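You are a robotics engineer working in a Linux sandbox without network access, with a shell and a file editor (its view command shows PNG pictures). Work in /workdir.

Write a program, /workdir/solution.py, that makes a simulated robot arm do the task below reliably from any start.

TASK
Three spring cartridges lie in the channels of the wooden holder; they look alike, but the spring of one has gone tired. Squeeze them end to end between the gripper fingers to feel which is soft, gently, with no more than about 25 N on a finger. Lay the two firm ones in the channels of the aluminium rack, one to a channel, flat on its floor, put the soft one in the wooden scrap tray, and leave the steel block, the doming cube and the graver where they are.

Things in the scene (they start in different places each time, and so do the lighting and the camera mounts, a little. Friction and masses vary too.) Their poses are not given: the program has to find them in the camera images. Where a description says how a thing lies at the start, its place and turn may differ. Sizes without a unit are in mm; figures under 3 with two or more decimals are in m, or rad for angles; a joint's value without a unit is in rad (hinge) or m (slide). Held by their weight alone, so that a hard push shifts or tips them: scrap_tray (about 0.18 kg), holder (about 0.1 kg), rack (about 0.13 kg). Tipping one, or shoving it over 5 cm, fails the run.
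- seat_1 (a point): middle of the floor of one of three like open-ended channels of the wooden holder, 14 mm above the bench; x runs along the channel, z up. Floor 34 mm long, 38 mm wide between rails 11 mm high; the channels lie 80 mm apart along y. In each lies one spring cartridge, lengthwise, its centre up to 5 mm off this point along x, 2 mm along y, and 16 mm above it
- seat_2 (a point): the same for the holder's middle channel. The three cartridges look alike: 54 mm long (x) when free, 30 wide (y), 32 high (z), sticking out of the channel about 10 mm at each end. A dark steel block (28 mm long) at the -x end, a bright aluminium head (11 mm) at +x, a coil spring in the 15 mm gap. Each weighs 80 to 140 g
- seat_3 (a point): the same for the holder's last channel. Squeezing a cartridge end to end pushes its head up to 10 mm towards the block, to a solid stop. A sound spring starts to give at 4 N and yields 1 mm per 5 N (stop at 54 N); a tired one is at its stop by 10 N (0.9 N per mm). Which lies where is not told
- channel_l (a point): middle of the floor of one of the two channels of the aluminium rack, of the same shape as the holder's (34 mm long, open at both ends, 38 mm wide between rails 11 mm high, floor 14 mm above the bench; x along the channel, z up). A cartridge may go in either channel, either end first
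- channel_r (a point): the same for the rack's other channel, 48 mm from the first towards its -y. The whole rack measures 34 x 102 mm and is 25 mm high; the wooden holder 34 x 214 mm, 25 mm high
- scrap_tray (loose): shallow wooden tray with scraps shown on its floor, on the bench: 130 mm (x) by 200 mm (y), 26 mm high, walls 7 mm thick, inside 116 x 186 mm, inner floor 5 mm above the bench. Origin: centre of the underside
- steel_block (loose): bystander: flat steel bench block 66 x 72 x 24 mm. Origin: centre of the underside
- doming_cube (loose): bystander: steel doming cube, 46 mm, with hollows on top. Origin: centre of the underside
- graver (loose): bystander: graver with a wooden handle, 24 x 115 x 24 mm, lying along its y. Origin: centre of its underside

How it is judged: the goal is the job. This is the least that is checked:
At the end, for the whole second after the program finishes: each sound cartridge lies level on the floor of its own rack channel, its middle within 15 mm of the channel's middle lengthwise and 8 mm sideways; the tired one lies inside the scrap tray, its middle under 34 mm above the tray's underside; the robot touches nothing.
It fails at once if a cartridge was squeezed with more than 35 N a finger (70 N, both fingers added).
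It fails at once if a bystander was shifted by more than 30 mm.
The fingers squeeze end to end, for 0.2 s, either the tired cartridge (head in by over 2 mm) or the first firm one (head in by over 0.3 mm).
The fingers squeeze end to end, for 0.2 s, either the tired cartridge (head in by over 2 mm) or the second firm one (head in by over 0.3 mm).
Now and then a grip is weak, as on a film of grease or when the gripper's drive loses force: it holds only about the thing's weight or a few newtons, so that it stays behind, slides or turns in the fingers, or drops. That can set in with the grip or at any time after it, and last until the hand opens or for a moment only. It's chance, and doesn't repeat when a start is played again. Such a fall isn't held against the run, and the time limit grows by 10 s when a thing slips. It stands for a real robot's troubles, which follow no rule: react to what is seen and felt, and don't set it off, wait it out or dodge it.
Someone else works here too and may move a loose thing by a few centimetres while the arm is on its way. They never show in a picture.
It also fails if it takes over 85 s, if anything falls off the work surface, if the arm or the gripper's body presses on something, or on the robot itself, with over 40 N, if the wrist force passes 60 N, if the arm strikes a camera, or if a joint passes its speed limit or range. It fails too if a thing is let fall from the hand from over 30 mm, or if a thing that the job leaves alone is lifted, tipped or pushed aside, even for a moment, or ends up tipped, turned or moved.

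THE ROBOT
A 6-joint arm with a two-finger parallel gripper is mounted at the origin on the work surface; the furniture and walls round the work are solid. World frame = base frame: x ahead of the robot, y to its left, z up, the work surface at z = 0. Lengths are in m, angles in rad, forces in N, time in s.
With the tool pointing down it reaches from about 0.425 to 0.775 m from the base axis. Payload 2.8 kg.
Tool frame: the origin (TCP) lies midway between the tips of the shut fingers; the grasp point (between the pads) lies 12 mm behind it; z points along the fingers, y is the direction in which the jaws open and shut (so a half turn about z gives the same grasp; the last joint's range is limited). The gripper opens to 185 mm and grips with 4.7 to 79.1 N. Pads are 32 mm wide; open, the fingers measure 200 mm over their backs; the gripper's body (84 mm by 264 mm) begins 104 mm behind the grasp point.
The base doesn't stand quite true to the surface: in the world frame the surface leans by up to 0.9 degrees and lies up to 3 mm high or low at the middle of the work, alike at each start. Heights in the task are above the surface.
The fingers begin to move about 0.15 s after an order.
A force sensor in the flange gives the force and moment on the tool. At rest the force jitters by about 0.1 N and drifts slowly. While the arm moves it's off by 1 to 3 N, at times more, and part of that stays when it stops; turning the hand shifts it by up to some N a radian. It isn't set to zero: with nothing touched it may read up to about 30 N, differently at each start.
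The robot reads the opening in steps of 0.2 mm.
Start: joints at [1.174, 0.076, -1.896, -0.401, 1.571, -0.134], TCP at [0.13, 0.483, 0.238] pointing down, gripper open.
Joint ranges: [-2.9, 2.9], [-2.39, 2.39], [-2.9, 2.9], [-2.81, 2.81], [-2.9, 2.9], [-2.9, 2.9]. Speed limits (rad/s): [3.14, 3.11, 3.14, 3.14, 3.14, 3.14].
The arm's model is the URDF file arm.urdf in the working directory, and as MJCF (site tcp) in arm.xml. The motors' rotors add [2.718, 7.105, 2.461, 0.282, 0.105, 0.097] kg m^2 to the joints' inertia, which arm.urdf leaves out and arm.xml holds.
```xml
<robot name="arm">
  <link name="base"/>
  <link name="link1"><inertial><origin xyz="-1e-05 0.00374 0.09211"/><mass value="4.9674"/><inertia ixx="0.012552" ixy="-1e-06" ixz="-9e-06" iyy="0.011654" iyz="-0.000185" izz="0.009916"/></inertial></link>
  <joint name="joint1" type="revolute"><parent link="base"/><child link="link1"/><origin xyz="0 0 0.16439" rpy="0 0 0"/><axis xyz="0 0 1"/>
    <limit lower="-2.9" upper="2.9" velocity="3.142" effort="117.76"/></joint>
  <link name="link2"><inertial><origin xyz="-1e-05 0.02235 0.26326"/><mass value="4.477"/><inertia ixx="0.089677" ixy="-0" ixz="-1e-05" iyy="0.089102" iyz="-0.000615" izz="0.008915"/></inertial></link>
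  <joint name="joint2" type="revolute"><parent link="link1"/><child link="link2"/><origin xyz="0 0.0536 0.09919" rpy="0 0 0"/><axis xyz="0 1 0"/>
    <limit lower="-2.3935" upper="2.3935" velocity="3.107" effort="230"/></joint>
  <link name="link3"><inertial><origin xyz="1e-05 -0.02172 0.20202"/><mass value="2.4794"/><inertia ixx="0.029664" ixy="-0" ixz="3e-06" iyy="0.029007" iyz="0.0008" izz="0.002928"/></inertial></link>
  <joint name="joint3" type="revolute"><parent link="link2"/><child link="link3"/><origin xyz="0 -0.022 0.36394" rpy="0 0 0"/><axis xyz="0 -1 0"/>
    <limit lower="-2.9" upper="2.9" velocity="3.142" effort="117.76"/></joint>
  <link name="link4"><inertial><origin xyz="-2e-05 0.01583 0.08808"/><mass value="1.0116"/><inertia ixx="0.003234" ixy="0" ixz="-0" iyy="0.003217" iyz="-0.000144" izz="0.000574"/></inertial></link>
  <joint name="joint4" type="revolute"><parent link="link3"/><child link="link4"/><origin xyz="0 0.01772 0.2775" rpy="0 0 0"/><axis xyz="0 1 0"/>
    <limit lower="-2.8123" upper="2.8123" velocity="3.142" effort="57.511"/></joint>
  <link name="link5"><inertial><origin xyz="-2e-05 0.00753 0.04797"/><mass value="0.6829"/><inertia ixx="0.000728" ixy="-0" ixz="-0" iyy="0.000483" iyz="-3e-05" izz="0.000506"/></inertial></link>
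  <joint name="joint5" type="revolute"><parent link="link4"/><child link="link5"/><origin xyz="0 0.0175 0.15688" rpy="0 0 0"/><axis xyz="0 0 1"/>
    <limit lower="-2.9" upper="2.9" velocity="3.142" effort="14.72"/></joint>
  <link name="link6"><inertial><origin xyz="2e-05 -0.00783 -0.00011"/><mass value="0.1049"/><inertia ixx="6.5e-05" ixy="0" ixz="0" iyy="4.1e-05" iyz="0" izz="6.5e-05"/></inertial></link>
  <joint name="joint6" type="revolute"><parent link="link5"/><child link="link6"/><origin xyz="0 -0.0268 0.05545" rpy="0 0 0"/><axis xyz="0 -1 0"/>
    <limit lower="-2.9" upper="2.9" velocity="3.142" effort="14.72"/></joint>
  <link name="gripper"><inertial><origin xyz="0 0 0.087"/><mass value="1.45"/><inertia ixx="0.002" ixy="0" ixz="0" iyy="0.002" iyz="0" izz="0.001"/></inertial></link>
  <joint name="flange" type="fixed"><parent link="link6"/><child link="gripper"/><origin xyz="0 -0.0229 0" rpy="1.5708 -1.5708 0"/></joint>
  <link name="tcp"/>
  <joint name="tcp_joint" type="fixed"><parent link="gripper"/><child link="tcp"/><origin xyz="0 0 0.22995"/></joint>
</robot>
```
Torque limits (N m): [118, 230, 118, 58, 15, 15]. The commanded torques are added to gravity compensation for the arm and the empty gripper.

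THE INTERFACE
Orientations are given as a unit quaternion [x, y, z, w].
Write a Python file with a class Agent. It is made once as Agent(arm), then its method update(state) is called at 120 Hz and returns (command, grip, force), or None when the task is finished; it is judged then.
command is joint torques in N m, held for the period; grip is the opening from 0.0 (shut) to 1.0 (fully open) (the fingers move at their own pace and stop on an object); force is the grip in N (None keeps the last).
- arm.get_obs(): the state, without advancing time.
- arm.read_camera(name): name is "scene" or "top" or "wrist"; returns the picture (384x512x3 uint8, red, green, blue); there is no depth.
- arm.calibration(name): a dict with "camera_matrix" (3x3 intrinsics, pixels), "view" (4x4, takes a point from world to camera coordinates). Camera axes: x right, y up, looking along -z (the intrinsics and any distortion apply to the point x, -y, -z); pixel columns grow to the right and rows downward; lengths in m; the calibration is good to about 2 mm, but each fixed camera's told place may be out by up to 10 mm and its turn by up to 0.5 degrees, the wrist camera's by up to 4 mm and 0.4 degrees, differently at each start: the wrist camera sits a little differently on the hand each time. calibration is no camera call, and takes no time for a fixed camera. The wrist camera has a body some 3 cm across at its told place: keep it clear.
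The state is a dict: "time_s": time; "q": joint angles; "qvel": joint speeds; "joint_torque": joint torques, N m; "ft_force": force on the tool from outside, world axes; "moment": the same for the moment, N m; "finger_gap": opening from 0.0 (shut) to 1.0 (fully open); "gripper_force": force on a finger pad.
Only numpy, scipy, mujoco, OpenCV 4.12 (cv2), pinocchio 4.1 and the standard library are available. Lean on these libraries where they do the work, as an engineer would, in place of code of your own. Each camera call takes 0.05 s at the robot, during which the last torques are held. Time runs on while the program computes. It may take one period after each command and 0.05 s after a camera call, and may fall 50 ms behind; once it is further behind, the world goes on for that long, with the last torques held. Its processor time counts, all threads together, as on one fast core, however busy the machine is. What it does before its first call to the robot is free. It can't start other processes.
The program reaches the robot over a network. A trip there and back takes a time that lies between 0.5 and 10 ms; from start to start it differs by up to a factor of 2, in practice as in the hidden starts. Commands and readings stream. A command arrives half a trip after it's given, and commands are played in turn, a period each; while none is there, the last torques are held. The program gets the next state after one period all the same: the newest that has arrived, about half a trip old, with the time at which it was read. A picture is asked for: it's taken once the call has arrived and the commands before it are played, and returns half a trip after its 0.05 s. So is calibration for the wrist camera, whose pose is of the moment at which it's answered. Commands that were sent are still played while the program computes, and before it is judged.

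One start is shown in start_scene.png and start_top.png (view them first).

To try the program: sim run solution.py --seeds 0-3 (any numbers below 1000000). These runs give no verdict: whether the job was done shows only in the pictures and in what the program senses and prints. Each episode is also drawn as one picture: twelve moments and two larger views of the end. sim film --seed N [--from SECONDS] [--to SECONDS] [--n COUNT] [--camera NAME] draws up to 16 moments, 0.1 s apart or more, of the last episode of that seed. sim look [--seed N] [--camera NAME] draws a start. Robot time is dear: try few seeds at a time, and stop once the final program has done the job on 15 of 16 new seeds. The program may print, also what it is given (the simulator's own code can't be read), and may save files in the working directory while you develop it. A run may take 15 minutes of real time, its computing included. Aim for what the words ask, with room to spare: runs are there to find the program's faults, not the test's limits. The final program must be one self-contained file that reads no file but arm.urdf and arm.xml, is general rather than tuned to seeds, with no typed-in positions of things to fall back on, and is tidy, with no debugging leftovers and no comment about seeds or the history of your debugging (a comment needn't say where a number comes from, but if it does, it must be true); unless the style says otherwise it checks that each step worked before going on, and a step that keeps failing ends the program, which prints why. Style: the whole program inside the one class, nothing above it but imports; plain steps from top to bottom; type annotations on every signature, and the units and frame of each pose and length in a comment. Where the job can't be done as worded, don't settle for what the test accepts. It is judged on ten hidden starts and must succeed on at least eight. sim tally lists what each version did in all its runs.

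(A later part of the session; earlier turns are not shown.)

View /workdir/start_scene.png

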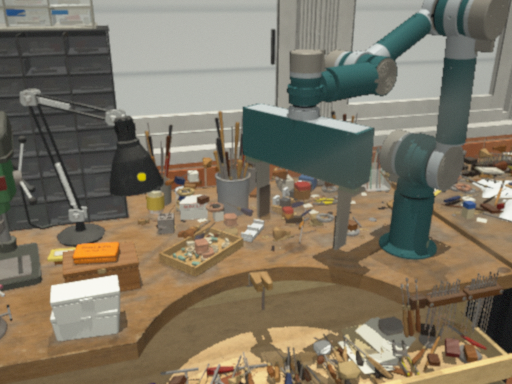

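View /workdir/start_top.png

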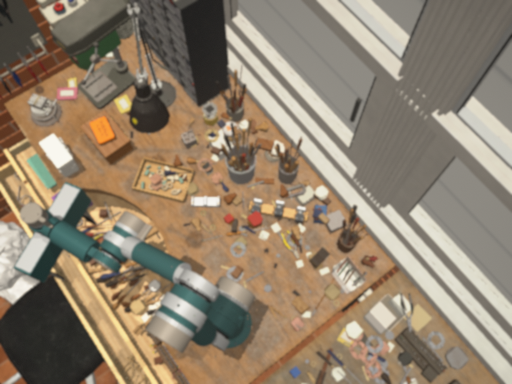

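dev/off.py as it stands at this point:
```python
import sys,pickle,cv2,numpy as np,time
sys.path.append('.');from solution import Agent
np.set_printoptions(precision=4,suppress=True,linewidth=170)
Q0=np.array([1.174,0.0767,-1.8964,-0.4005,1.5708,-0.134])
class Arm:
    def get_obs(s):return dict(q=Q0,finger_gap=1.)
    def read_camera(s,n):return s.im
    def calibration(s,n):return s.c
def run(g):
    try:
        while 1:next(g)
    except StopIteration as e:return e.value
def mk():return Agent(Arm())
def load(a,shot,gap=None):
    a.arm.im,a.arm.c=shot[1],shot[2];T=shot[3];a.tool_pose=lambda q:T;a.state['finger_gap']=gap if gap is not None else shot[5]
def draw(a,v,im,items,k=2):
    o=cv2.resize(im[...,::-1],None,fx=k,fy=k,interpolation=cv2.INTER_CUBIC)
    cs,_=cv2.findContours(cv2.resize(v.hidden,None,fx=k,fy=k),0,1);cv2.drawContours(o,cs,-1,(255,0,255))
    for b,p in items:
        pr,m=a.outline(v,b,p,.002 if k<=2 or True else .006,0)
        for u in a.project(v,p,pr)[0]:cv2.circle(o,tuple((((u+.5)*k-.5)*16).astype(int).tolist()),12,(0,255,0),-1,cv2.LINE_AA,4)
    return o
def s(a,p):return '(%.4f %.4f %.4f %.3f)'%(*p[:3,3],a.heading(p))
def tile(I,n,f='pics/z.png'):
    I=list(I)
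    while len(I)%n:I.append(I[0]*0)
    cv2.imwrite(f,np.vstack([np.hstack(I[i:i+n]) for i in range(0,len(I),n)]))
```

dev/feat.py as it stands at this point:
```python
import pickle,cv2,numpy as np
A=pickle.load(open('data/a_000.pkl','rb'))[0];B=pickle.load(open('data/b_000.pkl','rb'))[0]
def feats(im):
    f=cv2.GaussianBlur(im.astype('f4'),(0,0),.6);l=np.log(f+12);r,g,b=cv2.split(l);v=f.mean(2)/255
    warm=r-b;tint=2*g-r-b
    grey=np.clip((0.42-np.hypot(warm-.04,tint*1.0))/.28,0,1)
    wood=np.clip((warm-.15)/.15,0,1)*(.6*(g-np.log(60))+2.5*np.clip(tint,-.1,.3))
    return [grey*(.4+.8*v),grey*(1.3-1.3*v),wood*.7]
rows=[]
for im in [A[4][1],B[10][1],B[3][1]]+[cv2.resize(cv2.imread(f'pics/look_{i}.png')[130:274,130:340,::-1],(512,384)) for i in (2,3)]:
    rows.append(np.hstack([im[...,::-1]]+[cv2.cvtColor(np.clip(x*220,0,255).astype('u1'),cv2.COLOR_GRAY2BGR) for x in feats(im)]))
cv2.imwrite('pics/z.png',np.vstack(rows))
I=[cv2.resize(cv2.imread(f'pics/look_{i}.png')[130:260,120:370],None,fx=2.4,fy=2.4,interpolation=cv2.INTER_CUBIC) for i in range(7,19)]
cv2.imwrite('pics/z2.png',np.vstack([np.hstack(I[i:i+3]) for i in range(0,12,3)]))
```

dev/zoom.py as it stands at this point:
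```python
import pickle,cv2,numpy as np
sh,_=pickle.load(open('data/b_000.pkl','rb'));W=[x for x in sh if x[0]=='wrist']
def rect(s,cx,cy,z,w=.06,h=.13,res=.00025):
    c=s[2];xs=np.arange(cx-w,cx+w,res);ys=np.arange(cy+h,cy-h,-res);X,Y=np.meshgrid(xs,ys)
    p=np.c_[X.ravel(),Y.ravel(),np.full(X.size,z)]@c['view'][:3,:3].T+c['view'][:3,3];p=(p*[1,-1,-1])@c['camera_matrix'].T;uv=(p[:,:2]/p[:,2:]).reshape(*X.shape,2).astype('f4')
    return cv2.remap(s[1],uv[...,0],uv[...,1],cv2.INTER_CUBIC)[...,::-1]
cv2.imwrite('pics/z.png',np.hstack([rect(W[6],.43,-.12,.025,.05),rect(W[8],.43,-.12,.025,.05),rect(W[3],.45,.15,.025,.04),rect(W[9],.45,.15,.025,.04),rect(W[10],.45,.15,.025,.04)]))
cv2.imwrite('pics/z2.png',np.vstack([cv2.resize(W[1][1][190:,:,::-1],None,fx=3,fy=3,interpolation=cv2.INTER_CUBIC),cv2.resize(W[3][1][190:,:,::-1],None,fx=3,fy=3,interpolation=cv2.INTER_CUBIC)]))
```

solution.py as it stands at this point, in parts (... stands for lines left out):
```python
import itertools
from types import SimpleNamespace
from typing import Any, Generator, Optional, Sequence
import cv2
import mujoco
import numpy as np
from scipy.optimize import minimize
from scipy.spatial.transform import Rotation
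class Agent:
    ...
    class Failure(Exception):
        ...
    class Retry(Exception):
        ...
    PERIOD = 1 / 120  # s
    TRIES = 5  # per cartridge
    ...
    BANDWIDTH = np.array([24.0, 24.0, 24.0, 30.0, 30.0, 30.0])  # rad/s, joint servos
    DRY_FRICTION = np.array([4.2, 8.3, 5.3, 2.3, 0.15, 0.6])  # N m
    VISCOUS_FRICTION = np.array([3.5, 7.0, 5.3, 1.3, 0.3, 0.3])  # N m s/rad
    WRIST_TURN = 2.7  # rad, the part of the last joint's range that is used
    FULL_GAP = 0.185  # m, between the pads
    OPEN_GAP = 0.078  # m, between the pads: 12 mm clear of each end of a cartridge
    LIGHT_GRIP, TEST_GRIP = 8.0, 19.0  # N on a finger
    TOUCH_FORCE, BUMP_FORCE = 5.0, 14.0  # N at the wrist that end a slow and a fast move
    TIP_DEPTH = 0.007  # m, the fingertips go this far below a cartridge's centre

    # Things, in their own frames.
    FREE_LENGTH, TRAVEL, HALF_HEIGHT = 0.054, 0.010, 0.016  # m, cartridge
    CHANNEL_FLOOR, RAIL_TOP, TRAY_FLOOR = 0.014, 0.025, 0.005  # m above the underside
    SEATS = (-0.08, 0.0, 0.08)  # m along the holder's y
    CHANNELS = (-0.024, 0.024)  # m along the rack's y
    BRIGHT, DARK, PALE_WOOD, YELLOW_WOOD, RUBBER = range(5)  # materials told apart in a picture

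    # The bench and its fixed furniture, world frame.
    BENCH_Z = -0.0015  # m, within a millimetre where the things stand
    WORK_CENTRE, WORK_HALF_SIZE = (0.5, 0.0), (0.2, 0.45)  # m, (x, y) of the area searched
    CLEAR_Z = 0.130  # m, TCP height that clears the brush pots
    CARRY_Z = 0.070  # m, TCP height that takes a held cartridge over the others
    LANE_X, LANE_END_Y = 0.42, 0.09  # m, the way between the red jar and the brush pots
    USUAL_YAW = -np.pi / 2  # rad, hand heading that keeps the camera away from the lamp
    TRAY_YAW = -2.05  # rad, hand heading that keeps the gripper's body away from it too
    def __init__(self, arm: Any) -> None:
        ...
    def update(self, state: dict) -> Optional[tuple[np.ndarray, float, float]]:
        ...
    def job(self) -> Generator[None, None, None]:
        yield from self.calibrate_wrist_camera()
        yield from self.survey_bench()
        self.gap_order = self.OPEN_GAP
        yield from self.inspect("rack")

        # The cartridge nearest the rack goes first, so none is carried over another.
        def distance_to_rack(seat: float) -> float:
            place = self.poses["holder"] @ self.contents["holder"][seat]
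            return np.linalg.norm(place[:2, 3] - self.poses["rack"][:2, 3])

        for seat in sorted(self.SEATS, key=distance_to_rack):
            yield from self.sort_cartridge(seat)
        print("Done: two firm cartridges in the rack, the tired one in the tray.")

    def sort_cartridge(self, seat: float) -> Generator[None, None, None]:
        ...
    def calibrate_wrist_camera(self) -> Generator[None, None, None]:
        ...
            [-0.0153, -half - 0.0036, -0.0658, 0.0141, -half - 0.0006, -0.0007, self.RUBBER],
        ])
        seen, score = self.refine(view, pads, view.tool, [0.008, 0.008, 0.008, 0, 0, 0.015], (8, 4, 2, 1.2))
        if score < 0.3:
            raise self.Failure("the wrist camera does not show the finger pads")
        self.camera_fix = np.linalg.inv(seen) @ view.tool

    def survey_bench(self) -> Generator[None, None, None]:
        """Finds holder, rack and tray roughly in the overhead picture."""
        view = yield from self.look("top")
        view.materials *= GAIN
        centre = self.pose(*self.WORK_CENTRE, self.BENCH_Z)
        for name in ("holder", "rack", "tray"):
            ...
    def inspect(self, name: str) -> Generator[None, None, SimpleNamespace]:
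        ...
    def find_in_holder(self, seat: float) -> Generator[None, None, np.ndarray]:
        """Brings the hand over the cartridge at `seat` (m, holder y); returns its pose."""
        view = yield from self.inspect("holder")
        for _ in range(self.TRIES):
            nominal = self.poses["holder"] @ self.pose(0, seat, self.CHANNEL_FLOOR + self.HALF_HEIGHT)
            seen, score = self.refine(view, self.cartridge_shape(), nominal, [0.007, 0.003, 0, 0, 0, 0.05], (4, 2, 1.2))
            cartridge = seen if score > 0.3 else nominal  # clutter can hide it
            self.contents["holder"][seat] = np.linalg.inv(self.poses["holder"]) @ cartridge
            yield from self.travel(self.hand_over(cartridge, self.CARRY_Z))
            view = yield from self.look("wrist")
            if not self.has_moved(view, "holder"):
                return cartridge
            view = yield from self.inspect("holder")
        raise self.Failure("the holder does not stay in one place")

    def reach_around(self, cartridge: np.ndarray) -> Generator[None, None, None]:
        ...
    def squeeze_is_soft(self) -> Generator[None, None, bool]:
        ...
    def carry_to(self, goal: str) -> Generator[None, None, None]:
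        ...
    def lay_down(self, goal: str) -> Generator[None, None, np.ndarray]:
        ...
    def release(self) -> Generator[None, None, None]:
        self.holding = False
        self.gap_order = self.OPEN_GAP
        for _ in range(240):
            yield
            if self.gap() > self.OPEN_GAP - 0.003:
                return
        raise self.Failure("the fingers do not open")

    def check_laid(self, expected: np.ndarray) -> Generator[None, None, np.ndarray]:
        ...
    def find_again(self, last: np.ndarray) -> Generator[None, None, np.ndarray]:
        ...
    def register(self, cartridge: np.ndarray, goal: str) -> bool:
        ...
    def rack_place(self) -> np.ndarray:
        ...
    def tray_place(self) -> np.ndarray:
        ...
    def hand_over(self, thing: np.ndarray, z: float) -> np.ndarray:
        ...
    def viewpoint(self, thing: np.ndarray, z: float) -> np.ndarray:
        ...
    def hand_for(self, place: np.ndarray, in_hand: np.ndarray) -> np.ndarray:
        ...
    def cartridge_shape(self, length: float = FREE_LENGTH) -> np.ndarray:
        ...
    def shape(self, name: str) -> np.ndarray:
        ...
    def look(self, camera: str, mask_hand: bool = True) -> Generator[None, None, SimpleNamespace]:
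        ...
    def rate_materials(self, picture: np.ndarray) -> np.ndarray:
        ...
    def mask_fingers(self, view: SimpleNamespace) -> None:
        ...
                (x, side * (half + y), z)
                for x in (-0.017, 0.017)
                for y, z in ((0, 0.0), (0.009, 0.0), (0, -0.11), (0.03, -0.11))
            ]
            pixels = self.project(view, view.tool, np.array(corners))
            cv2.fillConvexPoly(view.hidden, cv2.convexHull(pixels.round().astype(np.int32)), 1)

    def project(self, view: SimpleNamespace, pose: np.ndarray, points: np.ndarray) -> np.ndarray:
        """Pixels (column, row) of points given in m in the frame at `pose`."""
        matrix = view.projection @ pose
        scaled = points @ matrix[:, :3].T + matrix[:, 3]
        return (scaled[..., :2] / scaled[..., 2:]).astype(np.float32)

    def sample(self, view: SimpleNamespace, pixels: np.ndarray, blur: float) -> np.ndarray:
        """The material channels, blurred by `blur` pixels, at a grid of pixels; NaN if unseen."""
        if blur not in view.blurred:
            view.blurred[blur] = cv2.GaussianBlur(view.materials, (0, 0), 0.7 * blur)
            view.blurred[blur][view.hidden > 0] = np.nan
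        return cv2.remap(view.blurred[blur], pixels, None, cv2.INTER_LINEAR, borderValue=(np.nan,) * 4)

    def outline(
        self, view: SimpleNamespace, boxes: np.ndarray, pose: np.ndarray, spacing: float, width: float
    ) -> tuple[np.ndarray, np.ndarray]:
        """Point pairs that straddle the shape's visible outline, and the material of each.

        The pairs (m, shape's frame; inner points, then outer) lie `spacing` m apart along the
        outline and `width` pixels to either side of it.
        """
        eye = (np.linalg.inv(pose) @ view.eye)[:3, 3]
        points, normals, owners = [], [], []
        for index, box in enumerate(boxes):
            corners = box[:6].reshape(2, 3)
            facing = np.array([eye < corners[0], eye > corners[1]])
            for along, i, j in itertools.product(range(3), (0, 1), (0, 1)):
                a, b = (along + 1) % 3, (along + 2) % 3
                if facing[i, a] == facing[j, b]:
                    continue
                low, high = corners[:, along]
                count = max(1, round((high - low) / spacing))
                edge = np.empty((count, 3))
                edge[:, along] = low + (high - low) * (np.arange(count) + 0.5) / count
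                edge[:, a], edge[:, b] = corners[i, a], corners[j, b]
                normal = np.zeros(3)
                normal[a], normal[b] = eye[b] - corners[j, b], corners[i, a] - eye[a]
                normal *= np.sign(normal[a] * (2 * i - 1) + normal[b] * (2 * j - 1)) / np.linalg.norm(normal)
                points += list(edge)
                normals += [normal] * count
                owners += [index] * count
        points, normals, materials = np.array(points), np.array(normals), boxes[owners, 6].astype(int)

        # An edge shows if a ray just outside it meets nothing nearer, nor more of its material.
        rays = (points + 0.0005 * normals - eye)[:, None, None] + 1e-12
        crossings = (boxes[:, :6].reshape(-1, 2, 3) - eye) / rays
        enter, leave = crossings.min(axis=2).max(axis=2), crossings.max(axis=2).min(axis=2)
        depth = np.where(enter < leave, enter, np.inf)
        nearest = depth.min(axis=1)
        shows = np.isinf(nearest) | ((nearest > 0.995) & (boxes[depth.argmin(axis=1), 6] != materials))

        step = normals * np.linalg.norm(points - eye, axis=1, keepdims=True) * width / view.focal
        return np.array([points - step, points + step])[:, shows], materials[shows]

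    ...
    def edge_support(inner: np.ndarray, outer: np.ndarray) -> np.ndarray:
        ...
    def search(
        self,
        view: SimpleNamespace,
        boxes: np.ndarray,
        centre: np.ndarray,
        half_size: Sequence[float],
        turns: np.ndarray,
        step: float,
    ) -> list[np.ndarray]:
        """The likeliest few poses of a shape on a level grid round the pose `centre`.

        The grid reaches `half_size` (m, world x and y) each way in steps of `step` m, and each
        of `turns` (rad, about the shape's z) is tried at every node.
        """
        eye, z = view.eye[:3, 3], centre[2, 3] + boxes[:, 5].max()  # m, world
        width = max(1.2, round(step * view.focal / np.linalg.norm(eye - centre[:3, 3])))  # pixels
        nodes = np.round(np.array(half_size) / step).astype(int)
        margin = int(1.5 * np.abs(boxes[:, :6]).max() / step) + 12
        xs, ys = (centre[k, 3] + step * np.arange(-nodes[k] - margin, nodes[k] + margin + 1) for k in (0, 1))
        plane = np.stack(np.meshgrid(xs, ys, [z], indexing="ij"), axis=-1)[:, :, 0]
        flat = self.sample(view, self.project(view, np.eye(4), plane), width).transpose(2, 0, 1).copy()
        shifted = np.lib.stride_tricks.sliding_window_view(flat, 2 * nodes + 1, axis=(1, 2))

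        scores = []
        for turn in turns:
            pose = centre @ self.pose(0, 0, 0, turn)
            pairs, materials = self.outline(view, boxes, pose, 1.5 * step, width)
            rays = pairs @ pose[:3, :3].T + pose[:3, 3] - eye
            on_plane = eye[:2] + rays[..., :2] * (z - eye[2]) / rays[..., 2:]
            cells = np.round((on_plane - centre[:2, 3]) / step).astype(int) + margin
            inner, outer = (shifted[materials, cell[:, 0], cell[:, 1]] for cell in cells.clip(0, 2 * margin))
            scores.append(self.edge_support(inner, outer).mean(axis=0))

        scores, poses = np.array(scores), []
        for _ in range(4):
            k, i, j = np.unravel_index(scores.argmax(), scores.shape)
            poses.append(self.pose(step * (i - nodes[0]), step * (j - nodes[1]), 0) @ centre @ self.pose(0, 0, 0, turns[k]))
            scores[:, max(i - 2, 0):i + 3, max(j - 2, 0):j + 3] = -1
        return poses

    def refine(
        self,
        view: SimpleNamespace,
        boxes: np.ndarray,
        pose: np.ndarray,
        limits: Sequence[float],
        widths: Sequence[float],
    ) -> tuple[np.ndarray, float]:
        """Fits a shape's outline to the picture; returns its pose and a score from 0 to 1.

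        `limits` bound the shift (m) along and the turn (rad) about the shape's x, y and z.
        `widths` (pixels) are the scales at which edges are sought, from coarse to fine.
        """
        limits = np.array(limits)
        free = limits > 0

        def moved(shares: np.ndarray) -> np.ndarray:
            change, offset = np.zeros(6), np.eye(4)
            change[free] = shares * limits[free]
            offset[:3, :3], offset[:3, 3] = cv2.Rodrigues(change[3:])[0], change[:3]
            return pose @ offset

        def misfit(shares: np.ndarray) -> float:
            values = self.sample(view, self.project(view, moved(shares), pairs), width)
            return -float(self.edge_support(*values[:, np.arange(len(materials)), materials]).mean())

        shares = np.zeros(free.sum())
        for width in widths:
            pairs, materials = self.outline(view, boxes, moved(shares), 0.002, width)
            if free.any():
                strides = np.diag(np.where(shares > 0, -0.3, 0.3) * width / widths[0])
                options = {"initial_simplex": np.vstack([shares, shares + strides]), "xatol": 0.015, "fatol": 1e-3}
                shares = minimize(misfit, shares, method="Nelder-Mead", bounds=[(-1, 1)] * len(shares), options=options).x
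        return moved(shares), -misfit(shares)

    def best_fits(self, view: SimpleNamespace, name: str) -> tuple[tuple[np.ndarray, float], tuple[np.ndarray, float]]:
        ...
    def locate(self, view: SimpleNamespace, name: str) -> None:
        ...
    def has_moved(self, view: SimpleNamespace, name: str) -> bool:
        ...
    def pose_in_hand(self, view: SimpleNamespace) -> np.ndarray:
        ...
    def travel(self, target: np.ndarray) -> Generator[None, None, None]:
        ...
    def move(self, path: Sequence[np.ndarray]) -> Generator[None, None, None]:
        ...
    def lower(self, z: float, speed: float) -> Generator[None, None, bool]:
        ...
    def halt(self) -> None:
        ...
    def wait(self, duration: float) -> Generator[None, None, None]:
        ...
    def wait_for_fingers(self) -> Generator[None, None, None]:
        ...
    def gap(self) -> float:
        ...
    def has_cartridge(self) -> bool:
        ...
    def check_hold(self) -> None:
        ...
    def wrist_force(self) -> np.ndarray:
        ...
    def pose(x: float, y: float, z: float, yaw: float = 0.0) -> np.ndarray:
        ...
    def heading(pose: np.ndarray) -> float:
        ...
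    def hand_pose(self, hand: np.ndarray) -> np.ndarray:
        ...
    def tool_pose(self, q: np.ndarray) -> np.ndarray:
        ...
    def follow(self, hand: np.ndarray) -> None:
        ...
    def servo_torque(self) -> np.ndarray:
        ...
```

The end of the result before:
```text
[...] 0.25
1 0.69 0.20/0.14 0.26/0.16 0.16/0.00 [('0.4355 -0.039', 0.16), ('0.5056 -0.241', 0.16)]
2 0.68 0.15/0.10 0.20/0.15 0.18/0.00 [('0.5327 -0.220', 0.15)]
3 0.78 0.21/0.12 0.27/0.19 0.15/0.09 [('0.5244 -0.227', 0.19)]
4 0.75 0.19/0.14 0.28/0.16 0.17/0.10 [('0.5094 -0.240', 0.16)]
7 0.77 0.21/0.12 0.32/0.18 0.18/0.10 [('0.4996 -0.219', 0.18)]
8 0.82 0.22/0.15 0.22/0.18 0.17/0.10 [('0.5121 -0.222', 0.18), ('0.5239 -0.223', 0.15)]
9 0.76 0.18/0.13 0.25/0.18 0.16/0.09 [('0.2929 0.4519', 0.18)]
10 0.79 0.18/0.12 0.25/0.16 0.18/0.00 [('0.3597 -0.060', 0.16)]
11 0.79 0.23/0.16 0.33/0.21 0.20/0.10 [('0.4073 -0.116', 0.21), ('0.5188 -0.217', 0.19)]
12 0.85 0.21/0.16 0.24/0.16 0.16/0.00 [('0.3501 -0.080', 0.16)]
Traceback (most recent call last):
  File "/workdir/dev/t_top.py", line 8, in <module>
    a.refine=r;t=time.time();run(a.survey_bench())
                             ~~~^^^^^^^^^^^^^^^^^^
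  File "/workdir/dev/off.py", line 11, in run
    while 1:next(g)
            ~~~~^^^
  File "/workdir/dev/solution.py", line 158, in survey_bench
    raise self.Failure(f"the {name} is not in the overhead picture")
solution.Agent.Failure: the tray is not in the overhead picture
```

```bash
cd /workdir; cat > dev/ed.py <<'E'
s=open('solution.py').read()
def rep(a,b):
    global s
    assert s.count(a)==1,(s.count(a),a)
    s=s.replace(a,b);open('solution.py','w').write(s)
def fn(name,new):
    global s
    import re
    a=s.index('    def %s('%name);m=re.search(r'\n\n    (def |@|# ---)',s[a:]);b=a+m.start()+1 if m else len(s)
    s=s[:a]+new.lstrip('\n')+s[b:];open('solution.py','w').write(s)
E
cat > dev/e1.py <<'E'
from ed import *
fn('survey_bench','''
    def survey_bench(self) -> Generator[None, None, list[np.ndarray]]:
        """Finds holder and tray roughly from overhead; returns poses for the rack, best first."""
        view = yield from self.look("top")
        view.materials *= 0.35  # so that only the strongest contrasts count in full
        centre, ranked = self.pose(*self.WORK_CENTRE, self.BENCH_Z), {}
        for name in ("holder", "rack", "tray"):
            turns = np.arange(0, 2 * np.pi if name == "holder" else np.pi, np.pi / 24)
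            boxes = self.shape(name)
            guesses = self.search(view, boxes, centre, self.WORK_HALF_SIZE, turns, 0.005)
            fits = [self.refine(view, boxes, guess, [0.01, 0.01, 0, 0, 0, 0.15], (1.2,)) for guess in guesses]
            ranked[name] = [pose for pose, score in sorted(fits, key=lambda fit: -fit[1]) if score > 0.08]
            if not ranked[name]:
                raise self.Failure(f"the {name} is not in the overhead picture")
            self.poses[name] = ranked[name][0]
        return ranked["rack"]

    def confirm_rack(self, guesses: list[np.ndarray]) -> Generator[None, None, None]:
        """Looks closely at each guessed pose in turn: from afar, white clutter is like the rack."""
        for self.poses["rack"] in guesses:
            yield from self.travel(self.viewpoint(self.poses["rack"], self.CLEAR_Z))
            view = yield from self.look("wrist")
            _, (self.poses["rack"], score) = self.best_fits(view, "rack")
            if score > 0.35:
                return
        raise self.Failure("the rack is in none of the places where it seemed to be")
''')
rep('''        yield from self.survey_bench()
        self.gap_order = self.OPEN_GAP
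        yield from self.inspect("rack")
''','''        self.gap_order = self.OPEN_GAP
        rack_guesses = yield from self.survey_bench()
        yield from self.confirm_rack(rack_guesses)
''')
fn('inspect','''
    def inspect_holder(self) -> Generator[None, None, SimpleNamespace]:
        """Locates the holder with the empty hand's camera straight over it; returns the view."""
        yield from self.travel(self.viewpoint(self.poses["holder"], self.CLEAR_Z))
        view = yield from self.look("wrist")
        self.locate(view, "holder")
        # The cartridges lie anyhow along their channels, so only the wood tells x and the turn.
        wood = self.shape("holder")
        wood[wood[:, 6] != self.PALE_WOOD, 6] = self.IGNORED
        self.poses["holder"], _ = self.refine(view, wood, self.poses["holder"], [0.006, 0, 0, 0, 0, 0.08], (3, 1.5))
        return view
''')
s=open('solution.py').read().replace('self.inspect("holder")','self.inspect_holder()');open('solution.py','w').write(s)
import ed;ed.s=s
rep("# materials told apart in a picture\n","# materials told apart in a picture\n    IGNORED = -1  # material of a box that hides others but whose own outline is not sought\n")
rep("if facing[i, a] == facing[j, b]:","if facing[i, a] == facing[j, b] or box[6] == self.IGNORED:")
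E
python dev/e1.py
cat > dev/wrap.py <<'E'

import pickle, glob, time, os
np.set_printoptions(precision=4,suppress=True,linewidth=170)
Base=Agent
class Rec:
    def __init__(s,arm): s.arm=arm
    def get_obs(s): return s.arm.get_obs()
    def read_camera(s,n): s.im=s.arm.read_camera(n); return s.im
    def calibration(s,n): s.c=s.arm.calibration(n); return s.c
def S(p): return '(%.4f %.4f %.4f %.3f)'%(*p[:3,3],np.arctan2(p[1,0],p[0,0]))
class Agent(Base):
    def __init__(s,arm):
        s.shots=[];s.log=[];s.fits=[];s.n=len(glob.glob('data/r_*'));s.f='data/r_%03d.pkl'%s.n;s.last=0;print(s.f);s.save()
        super().__init__(Rec(arm))
    def save(s): pickle.dump((s.shots,s.log,s.fits),open(s.f,'wb'))
    def p(s,*a): print('%5.1f'%s.state['time_s'],*a)
    def look(s,camera,mask_hand=True):
        v=yield from super().look(camera,mask_hand)
        s.shots.append((camera,s.arm.im,s.arm.c,v.tool,s.state['time_s'],s.state['finger_gap'],s.camera_fix,dict(s.poses),{k:dict(x) for k,x in s.contents.items()},s.holding));v.k=len(s.shots)-1
        pickle.dump(s.shots[-1],open('data/last_shot.pkl','wb')) if 0 else None
        return v
    def refine(s,v,b,pose,l,w):
        r=super().refine(v,b,pose,l,w);s.fits.append((v.k,b,r[0],r[1],tuple(l)));return r
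    def best_fits(s,v,n):
        r=super().best_fits(v,n);s.p('#%d'%v.k,n,'%.2f'%r[0][1],S(r[1][0]),'%.2f'%r[1][1]);return r
    def pose_in_hand(s,v):
        r=super().pose_in_hand(v);s.p('#%d'%v.k,'inhand',r[:3,3]*1e3,'roll %.2f'%np.arctan2(r[0,2],-r[2,2]),'%.2f'%max(f[3] for f in s.fits if f[0]==v.k and len(f[1])==3));return r
    def find_in_holder(s,seat):
        r=yield from super().find_in_holder(seat);s.p('cart',S(r),'local',S(s.contents['holder'][seat]),['%.2f'%f[3] for f in s.fits if len(f[1])==3][-2:]);return r
    def lower(s,z,sp):
        r=yield from super().lower(z,sp)
        if r or s.holding: s.p('lower',r,'z %.4f of %.4f'%(s.hand[2],z))
        return r
    def register(s,c,g):
        r=super().register(c,g);s.p('register',g,r,S(np.linalg.inv(s.poses[g])@c),'%.2f'%s.fits[-1][3]);return r
    def update(s,st):
        r=super().update(st)
        if r is None: s.save();s.p('max grip %.1f'%max(l[-1] for l in s.log),'fix',s.camera_fix[:3,3]*1e3);return r
        s.log.append(np.r_[st['time_s'],s.q,st['q'],s.hand,r[0],st['ft_force'],st['moment'],s.gap_order,s.grip_order,s.gap(),st['gripper_force']])
        return r
E
cat > dev/go.sh <<'E'
cd /workdir; cat solution.py dev/wrap.py $2 > dev/logged.py; sim run dev/logged.py --seeds $1
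E
cat > dev/view.py <<'E'
from off import *
sh,log,fits=pickle.load(open('data/r_%03d.pkl'%int(sys.argv[1]),'rb'));a=mk();I=[]
ks=[int(x) for x in sys.argv[2].split(',')] if len(sys.argv)>2 else range(2,len(sh));z=int(sys.argv[3]) if len(sys.argv)>3 else 1
for k in ks:
    w=sh[k];load(a,w);a.camera_fix=w[6];v=run(a.look(w[0]));G={}
    for f in fits:
        key=(len(f[1]),f[1][0,6],(f[1][:,6]<0).any())
        if f[0]==k and not key[2] and (key not in G or f[3]>G[key][3]):G[key]=f
    o=draw(a,v,w[1],[(f[1],f[2]) for f in G.values()],z);cv2.putText(o,'#%d %.1f'%(k,w[4]),(5,20),0,.6,(255,255,0),2);I.append(o[:330*z,64*z:448*z])
tile(I,5 if z==1 else 2)
E
bash dev/go.sh 0; python dev/view.py 0
```

View /workdir/pics/z.png

```text
seed 0: ran (44.95 s, 2.48 s of it while the program computed)
  peaks (forces smoothed over 0.04 s; joint_speed as a share of its limit): {'wrist_N': 6.93, 'joint_speed': 0.48}
  printed:
    data/r_000.pkl
      4.6 #2 rack 0.42 (0.4504 0.1503 -0.0015 0.063) 0.66
      6.0 #3 holder 0.34 (0.4241 -0.1170 -0.0015 -0.249) 0.40
      7.3 #4 holder 0.34 (0.4243 -0.1162 -0.0015 -0.200) 0.34
      7.3 cart (0.4438 -0.0400 0.0285 -0.207) local (0.0036 0.0794 0.0300 -0.006) ['0.63']
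    Squeezed to 43.6 mm by 19.0 N: tired
     13.6 #5 tray 0.11 (0.4686 0.3119 -0.0015 2.990) 0.27
     13.6 #5 inhand [-0.21  0.   -7.  ] roll -0.00 0.24
     14.3 #6 tray 0.25 (0.4687 0.3120 -0.0015 2.989) 0.25
     16.3 lower True z 0.0137 of 0.0045
     17.5 register tray True (-0.0008 0.0389 0.0210 2.816) 0.57
     19.3 #8 holder 0.38 (0.4247 -0.1163 -0.0015 -0.205) 0.38
     20.7 #9 holder 0.38 (0.4244 -0.1164 -0.0015 -0.201) 0.38
     20.7 cart (0.4282 -0.1166 0.0285 -0.235) local (0.0034 0.0004 0.0300 -0.034) ['0.57', '0.49']
    Squeezed to 51.3 mm by 19.0 N: firm
     26.6 #10 rack 0.69 (0.4500 0.1502 -0.0015 0.064) 0.69
     26.6 #10 inhand [ 0.315  0.    -7.   ] roll -0.00 0.29
     27.6 #11 rack 0.61 (0.4499 0.1503 -0.0015 0.063) 0.61
     29.2 lower True z 0.0227 of 0.0135
     30.3 register rack True (0.0005 0.0245 0.0300 0.004) 0.55
     32.0 #13 holder 0.38 (0.4223 -0.1180 -0.0015 -0.232) 0.38
     33.7 #14 holder 0.33 (0.4251 -0.1169 -0.0015 -0.209) 0.33
     33.7 cart (0.4036 -0.1959 0.0285 -0.194) local (-0.0047 -0.0801 0.0300 0.008) ['0.55', '0.53']
    Squeezed to 51.0 mm by 19.0 N: firm
     39.7 #15 rack 0.61 (0.4499 0.1499 -0.0015 0.069) 0.61
     39.7 #15 inhand [ 0.7219  0.     -7.    ] roll -0.00 0.26
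     40.9 #16 rack 0.40 (0.4500 0.1499 -0.0015 0.068) 0.40
     42.4 lower True z 0.0231 of 0.0135
     43.6 register rack True (0.0008 -0.0213 0.0300 -0.039) 0.51
    Done: two firm cartridges in the rack, the tired one in the tray.
     43.6 max grip 23.0 fix [2.7124 0.0396 0.7064]
seed 0 drawn, picture: /workdir/pics/film_5_0.png
1 run
```

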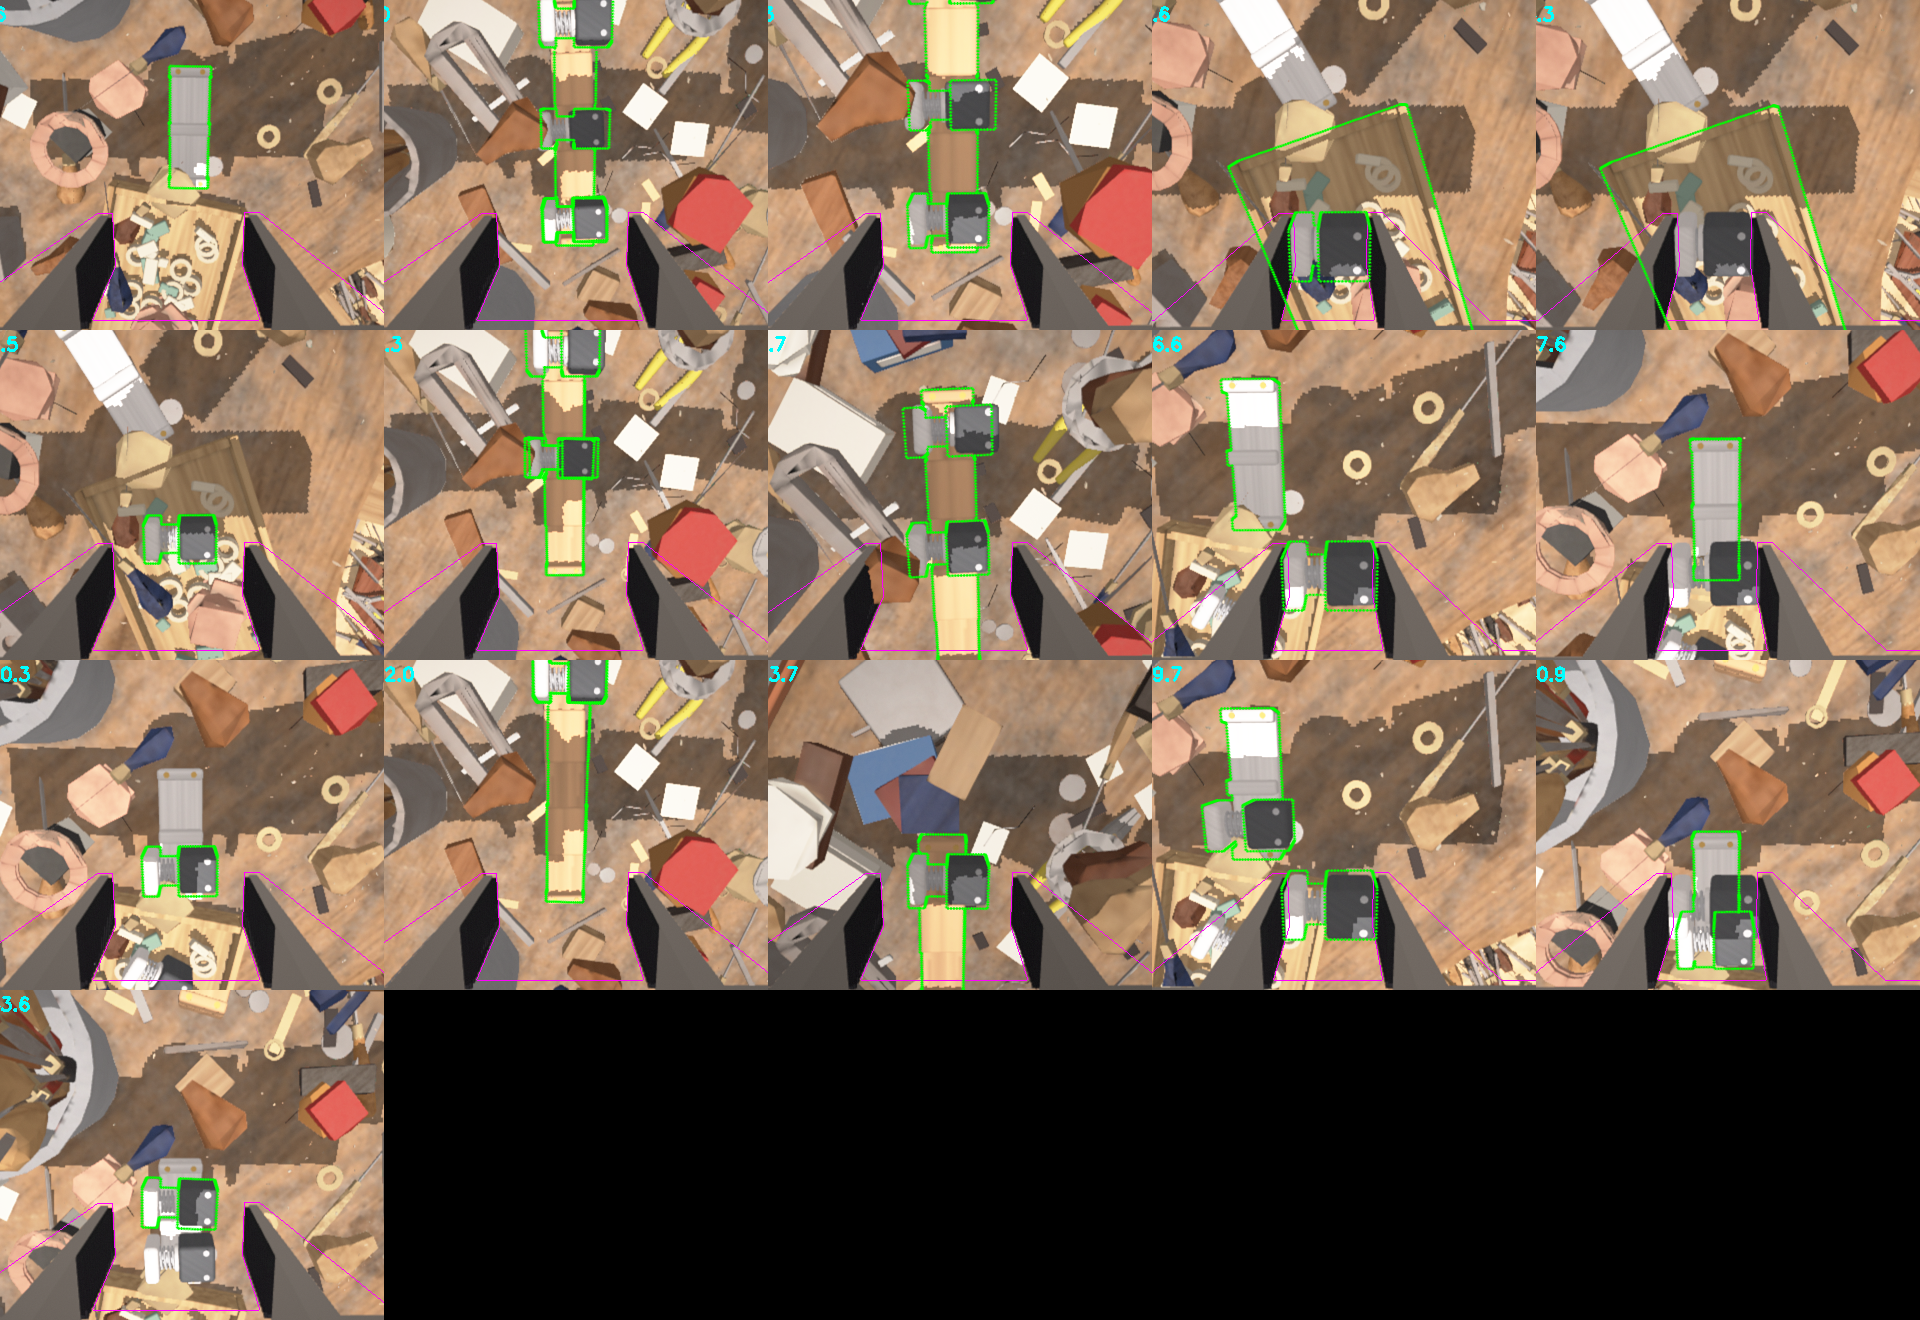

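```bash
cd /workdir; cat > dev/e2.py <<'E'
from ed import *
import ed,re
t=re.sub(r'self\.refine\(view,','self.refine([view],',open('solution.py').read());ed.s=t;open('solution.py','w').write(t)
rep('''        view: SimpleNamespace,
        boxes: np.ndarray,
        pose: np.ndarray,
        limits''','''        views: list[SimpleNamespace],
        boxes: np.ndarray,
        pose: np.ndarray,
        limits''')
rep("outline to the picture;","outline to the pictures;")
rep('''            values = self.sample(view, self.project(view, moved(shares), pairs), width)
            return -float(self.edge_support(*values[:, np.arange(len(materials)), materials]).mean())
''','''            trial, support = moved(shares), 0.0
            for view, (pairs, materials) in zip(views, outlines):
                values = self.sample(view, self.project(view, trial, pairs), width)
                support += float(self.edge_support(*values[:, np.arange(len(materials)), materials]).mean())
            return -support / len(views)
''')
rep("pairs, materials = self.outline(view, boxes, moved(shares), 0.002, width)","outlines = [self.outline(view, boxes, moved(shares), 0.002, width) for view in views]")
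rep("        step: float,\n    )","        step: float,\n        count: int = 4,\n    )")
rep("The likeliest few poses","The `count` likeliest poses")
rep("for _ in range(4):\n            k, i","for _ in range(count):\n            k, i")
E
python dev/e2.py; sed -i 's/s.fits.append((v.k,/s.fits.append((v[-1].k,/' dev/wrap.py
cat > dev/t_c.py <<'E'
from off import *
sh,log,fits=pickle.load(open('data/r_000.pkl','rb'));a=mk()
A=pickle.load(open('data/a_000.pkl','rb'))[0];B=pickle.load(open('data/b_000.pkl','rb'))[0]
L=[(sh[k],sh[k][5],sh[k][6]) for k in (2,3,7,12,13,17)]+[(A[k],1,np.eye(4)) for k in (3,4,8)]+[(B[k],.4,np.eye(4)) for k in (4,6,10,11)]
for w,g,fx in L:
    load(a,w,g);a.camera_fix=fx;v=run(a.look('wrist'));t=time.time();b=a.cartridge_shape()
    G=a.search(v,b,a.pose(*v.eye[:2,3],.02),(.12,.12),np.arange(0,2*np.pi,np.pi/16),.0025,8);t1=time.time()-t
    F=sorted([a.refine([v],b,g,[.006,.006,.02,0,0,.2],(2.5,1.2)) for g in G],key=lambda f:-f[1])
    print('%.2f %.2f'%(t1,time.time()-t),*['%.2f (%.3f %.3f %.3f)'%(f[1],*f[0][:3,3]) for f in F[:6]])
for k in (5,6,10,11,15,16):
    w=sh[k];load(a,w);a.camera_fix=w[6];v=run(a.look('wrist',False));b=a.cartridge_shape(a.gap())
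    for turn in (-np.pi/2,np.pi/2):
        g=v.tool@np.diag([1.,-1,-1,1])@a.pose(0,0,.007,turn)
        for lim in ([0,.007,0,0,0,0],[0,.007,.015,0,0,0],[0,.007,.015,.5,0,0]):
            p,sc=a.refine([v],b,g,lim,(4,2,1.2));r=np.linalg.inv(v.tool)@p;print(k,(r[:3,3]*1e3).round(1),'%.2f %.2f'%(np.arctan2(r[0,2],-r[2,2]),sc),end=' | ')
        print()
E
OMP_NUM_THREADS=1 python dev/t_c.py; bash dev/go.sh 1-4
```

```text
0.09 0.26 0.30 (0.447 0.177 0.001) 0.28 (0.444 0.173 0.000) 0.25 (0.541 0.150 0.023) 0.24 (0.541 0.159 0.000) 0.22 (0.567 0.149 0.036) 0.20 (0.408 0.250 0.032)
0.09 0.23 0.68 (0.444 -0.038 0.019) 0.68 (0.444 -0.038 0.020) 0.60 (0.403 -0.197 0.017) 0.53 (0.428 -0.115 0.010) 0.33 (0.437 -0.190 0.022) 0.33 (0.350 -0.087 0.023)
0.09 0.21 0.58 (0.464 0.274 0.016) 0.38 (0.461 0.270 0.034) 0.38 (0.465 0.274 0.021) 0.34 (0.444 0.170 0.003) 0.31 (0.443 0.264 0.022) 0.26 (0.449 0.288 0.023)
0.09 0.23 0.63 (0.449 0.176 0.020) 0.43 (0.449 0.172 0.031) 0.42 (0.451 0.126 0.040) 0.33 (0.442 0.154 0.038) 0.27 (0.538 0.158 0.023) 0.27 (0.451 0.150 0.036)
0.09 0.24 0.56 (0.403 -0.197 0.021) 0.35 (0.349 -0.075 0.007) 0.33 (0.348 -0.088 0.021) 0.32 (0.384 -0.133 0.040) 0.30 (0.381 -0.128 0.028) 0.29 (0.437 -0.191 0.020)
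0.07 0.16 0.57 (0.452 0.130 0.021) 0.35 (0.450 0.169 0.034) 0.30 (0.453 0.155 0.010) 0.20 (0.545 0.055 0.022) 0.19 (0.554 0.089 0.004) 0.18 (0.453 0.115 0.024)
0.07 0.16 0.35 (0.474 0.165 0.040) 0.35 (0.474 0.165 0.040) 0.32 (0.482 0.185 0.016) 0.26 (0.469 0.117 0.040) 0.24 (0.480 0.139 0.003) 0.24 (0.453 0.117 0.026)
0.06 0.17 0.65 (0.468 -0.058 0.016) 0.65 (0.468 -0.058 0.013) 0.36 (0.485 -0.058 0.007) 0.35 (0.357 -0.098 0.005) 0.30 (0.557 0.002 0.025) 0.29 (0.377 -0.117 0.003)
0.07 0.16 0.37 (0.477 0.128 0.040) 0.31 (0.528 0.074 0.040) 0.30 (0.562 0.073 0.002) 0.30 (0.490 0.203 0.040) 0.29 (0.559 0.074 0.016) 0.27 (0.527 0.041 0.024)
0.07 0.17 0.32 (0.433 0.203 0.015) 0.31 (0.474 0.284 0.000) 0.31 (0.441 0.169 0.000) 0.28 (0.568 0.152 0.022) 0.27 (0.433 0.183 0.040) 0.26 (0.471 0.281 0.016)
0.07 0.16 0.52 (0.442 -0.046 0.021) 0.32 (0.552 0.068 0.005) 0.31 (0.528 0.011 0.012) 0.31 (0.547 -0.023 0.009) 0.30 (0.424 -0.033 0.020) 0.28 (0.460 0.086 0.039)
0.07 0.16 0.69 (0.404 -0.192 0.022) 0.48 (0.428 -0.112 0.023) 0.33 (0.381 -0.193 0.012) 0.32 (0.390 -0.194 0.000) 0.27 (0.361 -0.102 0.007) 0.25 (0.345 -0.124 0.027)
0.07 0.20 0.27 (0.324 0.022 0.008) 0.25 (0.527 0.029 0.020) 0.24 (0.476 0.103 0.000) 0.23 (0.449 0.173 0.024) 0.23 (0.541 0.166 0.012) 0.22 (0.340 0.035 0.040)
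5 [ 0.  0. -7.] -0.00 0.14 | 5 [-2.5  0.   2.1] -0.00 0.19 | 5 [ 1.4  0.  -7.3] 0.14 0.22 | 
5 [-0.3  0.  -7. ] -0.00 0.35 | 5 [-2.4  0.   2.2] -0.00 0.49 | 5 [-1.3  0.  -0.7] 0.09 0.53 | 
6 [ 2.9 -0.  -7. ] 0.00 0.14 | 6 [  7.    0.  -15.2] 0.00 0.19 | 6 [  7.   0. -15.] -0.04 0.19 | 
6 [-0.5  0.  -7. ] 0.00 0.34 | 6 [-2.5  0.   2.1] 0.00 0.45 | 6 [-1.3  0.  -1. ] 0.09 0.49 | 
10 [ 0.3  0.  -7. ] -0.00 0.10 | 10 [-2.6  0.   4. ] -0.00 0.17 | 10 [ 0.3 -0.  -2.6] 0.13 0.18 | 
10 [-0.1  0.  -7. ] -0.00 0.38 | 10 [-2.4  0.   2.7] -0.00 0.49 | 10 [-1.1  0.  -0. ] 0.09 0.54 | 
11 [ 2.8 -0.  -7. ] -0.00 0.11 | 11 [-1.9 -0.   3.7] -0.00 0.18 | 11 [ 0.3  0.  -4. ] 0.19 0.21 | 
11 [-0.3 -0.  -7. ] -0.00 0.35 | 11 [-2.4  0.   2.9] -0.00 0.49 | 11 [-1.4  0.   0.4] 0.09 0.54 | 
15 [-1.7  0.  -7. ] -0.00 0.09 | 15 [-4.7  0.   3.8] -0.00 0.16 | 15 [  6.   0. -22.] 0.38 0.15 | 
15 [-2.2  0.  -7. ] -0.00 0.35 | 15 [-4.2  0.   2. ] -0.00 0.48 | 15 [-3.3  0.   0. ] 0.08 0.52 | 
16 [-2.2  0.  -7. ] 0.00 0.12 | 16 [-5.3  0.   4.4] 0.00 0.16 | 16 [  6.7   0.  -20.7] 0.30 0.20 | 
16 [-2.4  0.  -7. ] 0.00 0.31 | 16 [-4.9  0.   2.6] 0.00 0.40 | 16 [-4.   0.   1.3] 0.08 0.42 | 
seed 1: ran (34.19 s, 2.02 s of it while the program computed)
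  peaks (forces smoothed over 0.04 s; joint_speed as a share of its limit): {'wrist_N': 38.99, 'joint_speed': 0.43}
  printed:
    data/r_003.pkl
      4.7 #2 rack 0.08 (0.4823 0.1662 -0.0015 3.116) 0.64
      6.2 #3 holder 0.13 (0.4716 -0.1367 -0.0015 -0.005) 0.27
      7.5 #4 holder 0.27 (0.4719 -0.1370 -0.0015 -0.020) 0.27
      7.5 cart (0.4711 -0.0537 0.0285 -0.034) local (-0.0026 0.0830 0.0300 -0.014) ['0.49']
    Squeezed to 51.8 mm by 18.8 N: firm
     13.3 #5 rack 0.61 (0.4824 0.1661 -0.0015 3.124) 0.61
     13.3 #5 inhand [ 1.4175  0.     -7.    ] roll 0.00 0.28
     14.3 #6 rack 0.57 (0.4824 0.1662 -0.0015 3.106) 0.57
     15.9 lower True z 0.0225 of 0.0135
     17.1 register rack True (-0.0002 -0.0253 0.0300 -3.097) 0.50
     18.8 #8 holder 0.32 (0.4727 -0.1362 -0.0015 -0.004) 0.32
     20.1 #9 holder 0.31 (0.4721 -0.1360 -0.0015 -0.006) 0.31
     20.1 cart (0.4686 -0.1364 0.0285 -0.056) local (-0.0036 0.0000 0.0300 -0.043) ['0.50', '0.35']
    Squeezed to 51.3 mm by 19.0 N: firm
     26.1 #10 rack 0.54 (0.4821 0.1657 -0.0015 3.138) 0.54
     26.1 #10 inhand [-0.1838  0.     -7.    ] roll -0.00 0.28
     27.3 #11 rack 0.29 (0.4823 0.1660 -0.0015 3.117) 0.29
     28.9 lower True z 0.0225 of 0.0135
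     30.0 register rack True (0.0000 0.0225 0.0300 -3.074) 0.50
     31.6 #13 holder 0.37 (0.4727 -0.1424 -0.0015 -0.003) 0.38
    Stopped: the hand bumped into something
     32.9 max grip 23.1 fix [2.1633 3.6276 0.1908]
seed 2: ran (37.86 s, 2.49 s of it while the program computed)
  peaks (forces smoothed over 0.04 s; joint_speed as a share of its limit): {'wrist_N': 12.71, 'joint_speed': 0.42}; upsets: ['rack was moved 19 mm at 4.3 s']
  printed:
    data/r_001.pkl
      4.8 #2 rack 0.43 (0.5024 0.1313 -0.0015 3.010) 0.55
      6.3 #3 holder 0.11 (0.4568 -0.1357 -0.0015 -0.146) 0.35
      7.7 #4 holder 0.28 (0.4577 -0.1359 -0.0015 -0.143) 0.28
      7.7 cart (0.4684 -0.0563 0.0285 -0.131) local (-0.0007 0.0802 0.0300 0.018) ['0.56']
    Squeezed to 51.0 mm by 19.0 N: firm
     13.4 #5 rack 0.53 (0.5026 0.1312 -0.0015 3.010) 0.53
     13.4 #5 inhand [-1.0631 -0.     -7.    ] roll 0.00 0.28
     14.5 #6 rack 0.43 (0.5025 0.1312 -0.0015 3.017) 0.43
     16.0 lower True z 0.0227 of 0.0135
     17.2 register rack True (-0.0004 -0.0253 0.0300 -3.119) 0.40
     18.8 #8 holder 0.39 (0.4569 -0.1358 -0.0015 -0.153) 0.39
     20.2 #9 holder 0.34 (0.4575 -0.1360 -0.0015 -0.151) 0.34
     20.2 cart (0.4621 -0.1358 0.0285 -0.163) local (0.0046 0.0007 0.0300 -0.016) ['0.40', '0.33']
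    Squeezed to 51.0 mm by 18.9 N: firm
     26.2 #10 rack 0.44 (0.5025 0.1306 -0.0015 3.014) 0.44
     26.2 #10 inhand [-0.4331  0.     -7.    ] roll 0.00 0.29
     27.3 #11 rack 0.14 (0.5056 0.0966 -0.0015 -2.821) 0.17
     29.0 lower True z 0.0228 of 0.0135
     30.1 register rack True (0.0000 0.0240 0.0300 -3.142) 0.19
     31.6 #13 holder 0.47 (0.4569 -0.1363 -0.0015 -0.151) 0.47
     33.3 #14 holder 0.33 (0.4578 -0.1344 -0.0015 -0.147) 0.33
     33.3 cart (0.4441 -0.2153 0.0285 -0.098) local (-0.0016 -0.0800 0.0300 0.048) ['0.19', '0.39']
     34.7 lower True z 0.0300 of 0.0215
    Squeezed to 44.9 mm by 19.0 N: tired
    Stopped: the hand bumped into something
     36.5 max grip 23.4 fix [ 3.3543  0.0337 -1.0936]
seed 3: ran (37.84 s, 2.02 s of it while the program computed)
  peaks (forces smoothed over 0.04 s; joint_speed as a share of its limit): {'wrist_N': 14.75, 'joint_speed': 0.42}; upsets: ['rack was moved 25 mm at 2.6 s']
  printed:
    data/r_002.pkl
      4.5 #2 rack 0.05 (0.4225 0.1729 -0.0015 3.043) 0.76
      6.0 #3 holder 0.24 (0.4354 -0.1452 -0.0015 -0.047) 0.40
      7.4 #4 holder 0.30 (0.4377 -0.1460 -0.0015 -0.018) 0.30
      7.4 cart (0.4387 -0.0654 0.0285 -0.003) local (-0.0007 0.0798 0.0300 0.016) ['0.56']
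    Squeezed to 51.0 mm by 19.0 N: firm
     13.3 #5 rack 0.73 (0.4222 0.1730 -0.0015 3.040) 0.73
     13.3 #5 inhand [ 0.6562  0.     -7.    ] roll 0.00 0.27
     14.3 #6 rack 0.64 (0.4222 0.1731 -0.0015 3.036) 0.64
     15.9 lower True z 0.0223 of 0.0135
     17.1 register rack True (-0.0003 -0.0244 0.0300 3.105) 0.47
     18.8 #8 holder 0.39 (0.4355 -0.1458 -0.0015 -0.053) 0.39
     20.2 #9 holder 0.40 (0.4380 -0.1448 -0.0015 -0.030) 0.40
     20.2 cart (0.4350 -0.1456 0.0285 -0.037) local (-0.0029 0.0002 0.0300 -0.018) ['0.47', '0.41']
    Squeezed to 51.0 mm by 19.0 N: firm
     26.1 #10 rack 0.60 (0.4218 0.1727 -0.0015 3.051) 0.60
     26.1 #10 inhand [-0.4725  0.     -7.    ] roll -0.00 0.26
     27.3 #11 rack 0.38 (0.4221 0.1722 -0.0015 3.038) 0.38
     28.9 lower True z 0.0222 of 0.0135
     30.1 register rack True (-0.0004 0.0237 0.0300 3.138) 0.50
     31.7 #13 holder 0.43 (0.4379 -0.1456 -0.0015 -0.021) 0.43
     33.3 #14 holder 0.24 (0.4381 -0.1457 -0.0015 -0.029) 0.24
     33.3 cart (0.4313 -0.2251 0.0285 -0.011) local (-0.0051 -0.0796 0.0300 0.009) ['0.50', '0.45']
     34.7 lower True z 0.0298 of 0.0215
    Squeezed to 43.8 mm by 19.0 N: tired
    Stopped: the hand bumped into something
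     36.5 max grip 22.8 fix [0.3021 1.0511 1.3495]
seed 4: ran (4.1 s, 0.54 s of it while the program computed)
  peaks (forces smoothed over 0.04 s; joint_speed as a share of its limit): {'wrist_N': 7.77, 'joint_speed': 0.42}
  printed:
    data/r_004.pkl
    Stopped: the hand bumped into something
      2.8 max grip 0.0 fix [-0.3857  0.8304 -3.4798]
seed 1 drawn, picture: /workdir/pics/film_9_1.png
seed 2 drawn, picture: /workdir/pics/film_9_2.png
seed 3 drawn, picture: /workdir/pics/film_9_3.png
seed 4 drawn, picture: /workdir/pics/film_9_4.png
4 run
```

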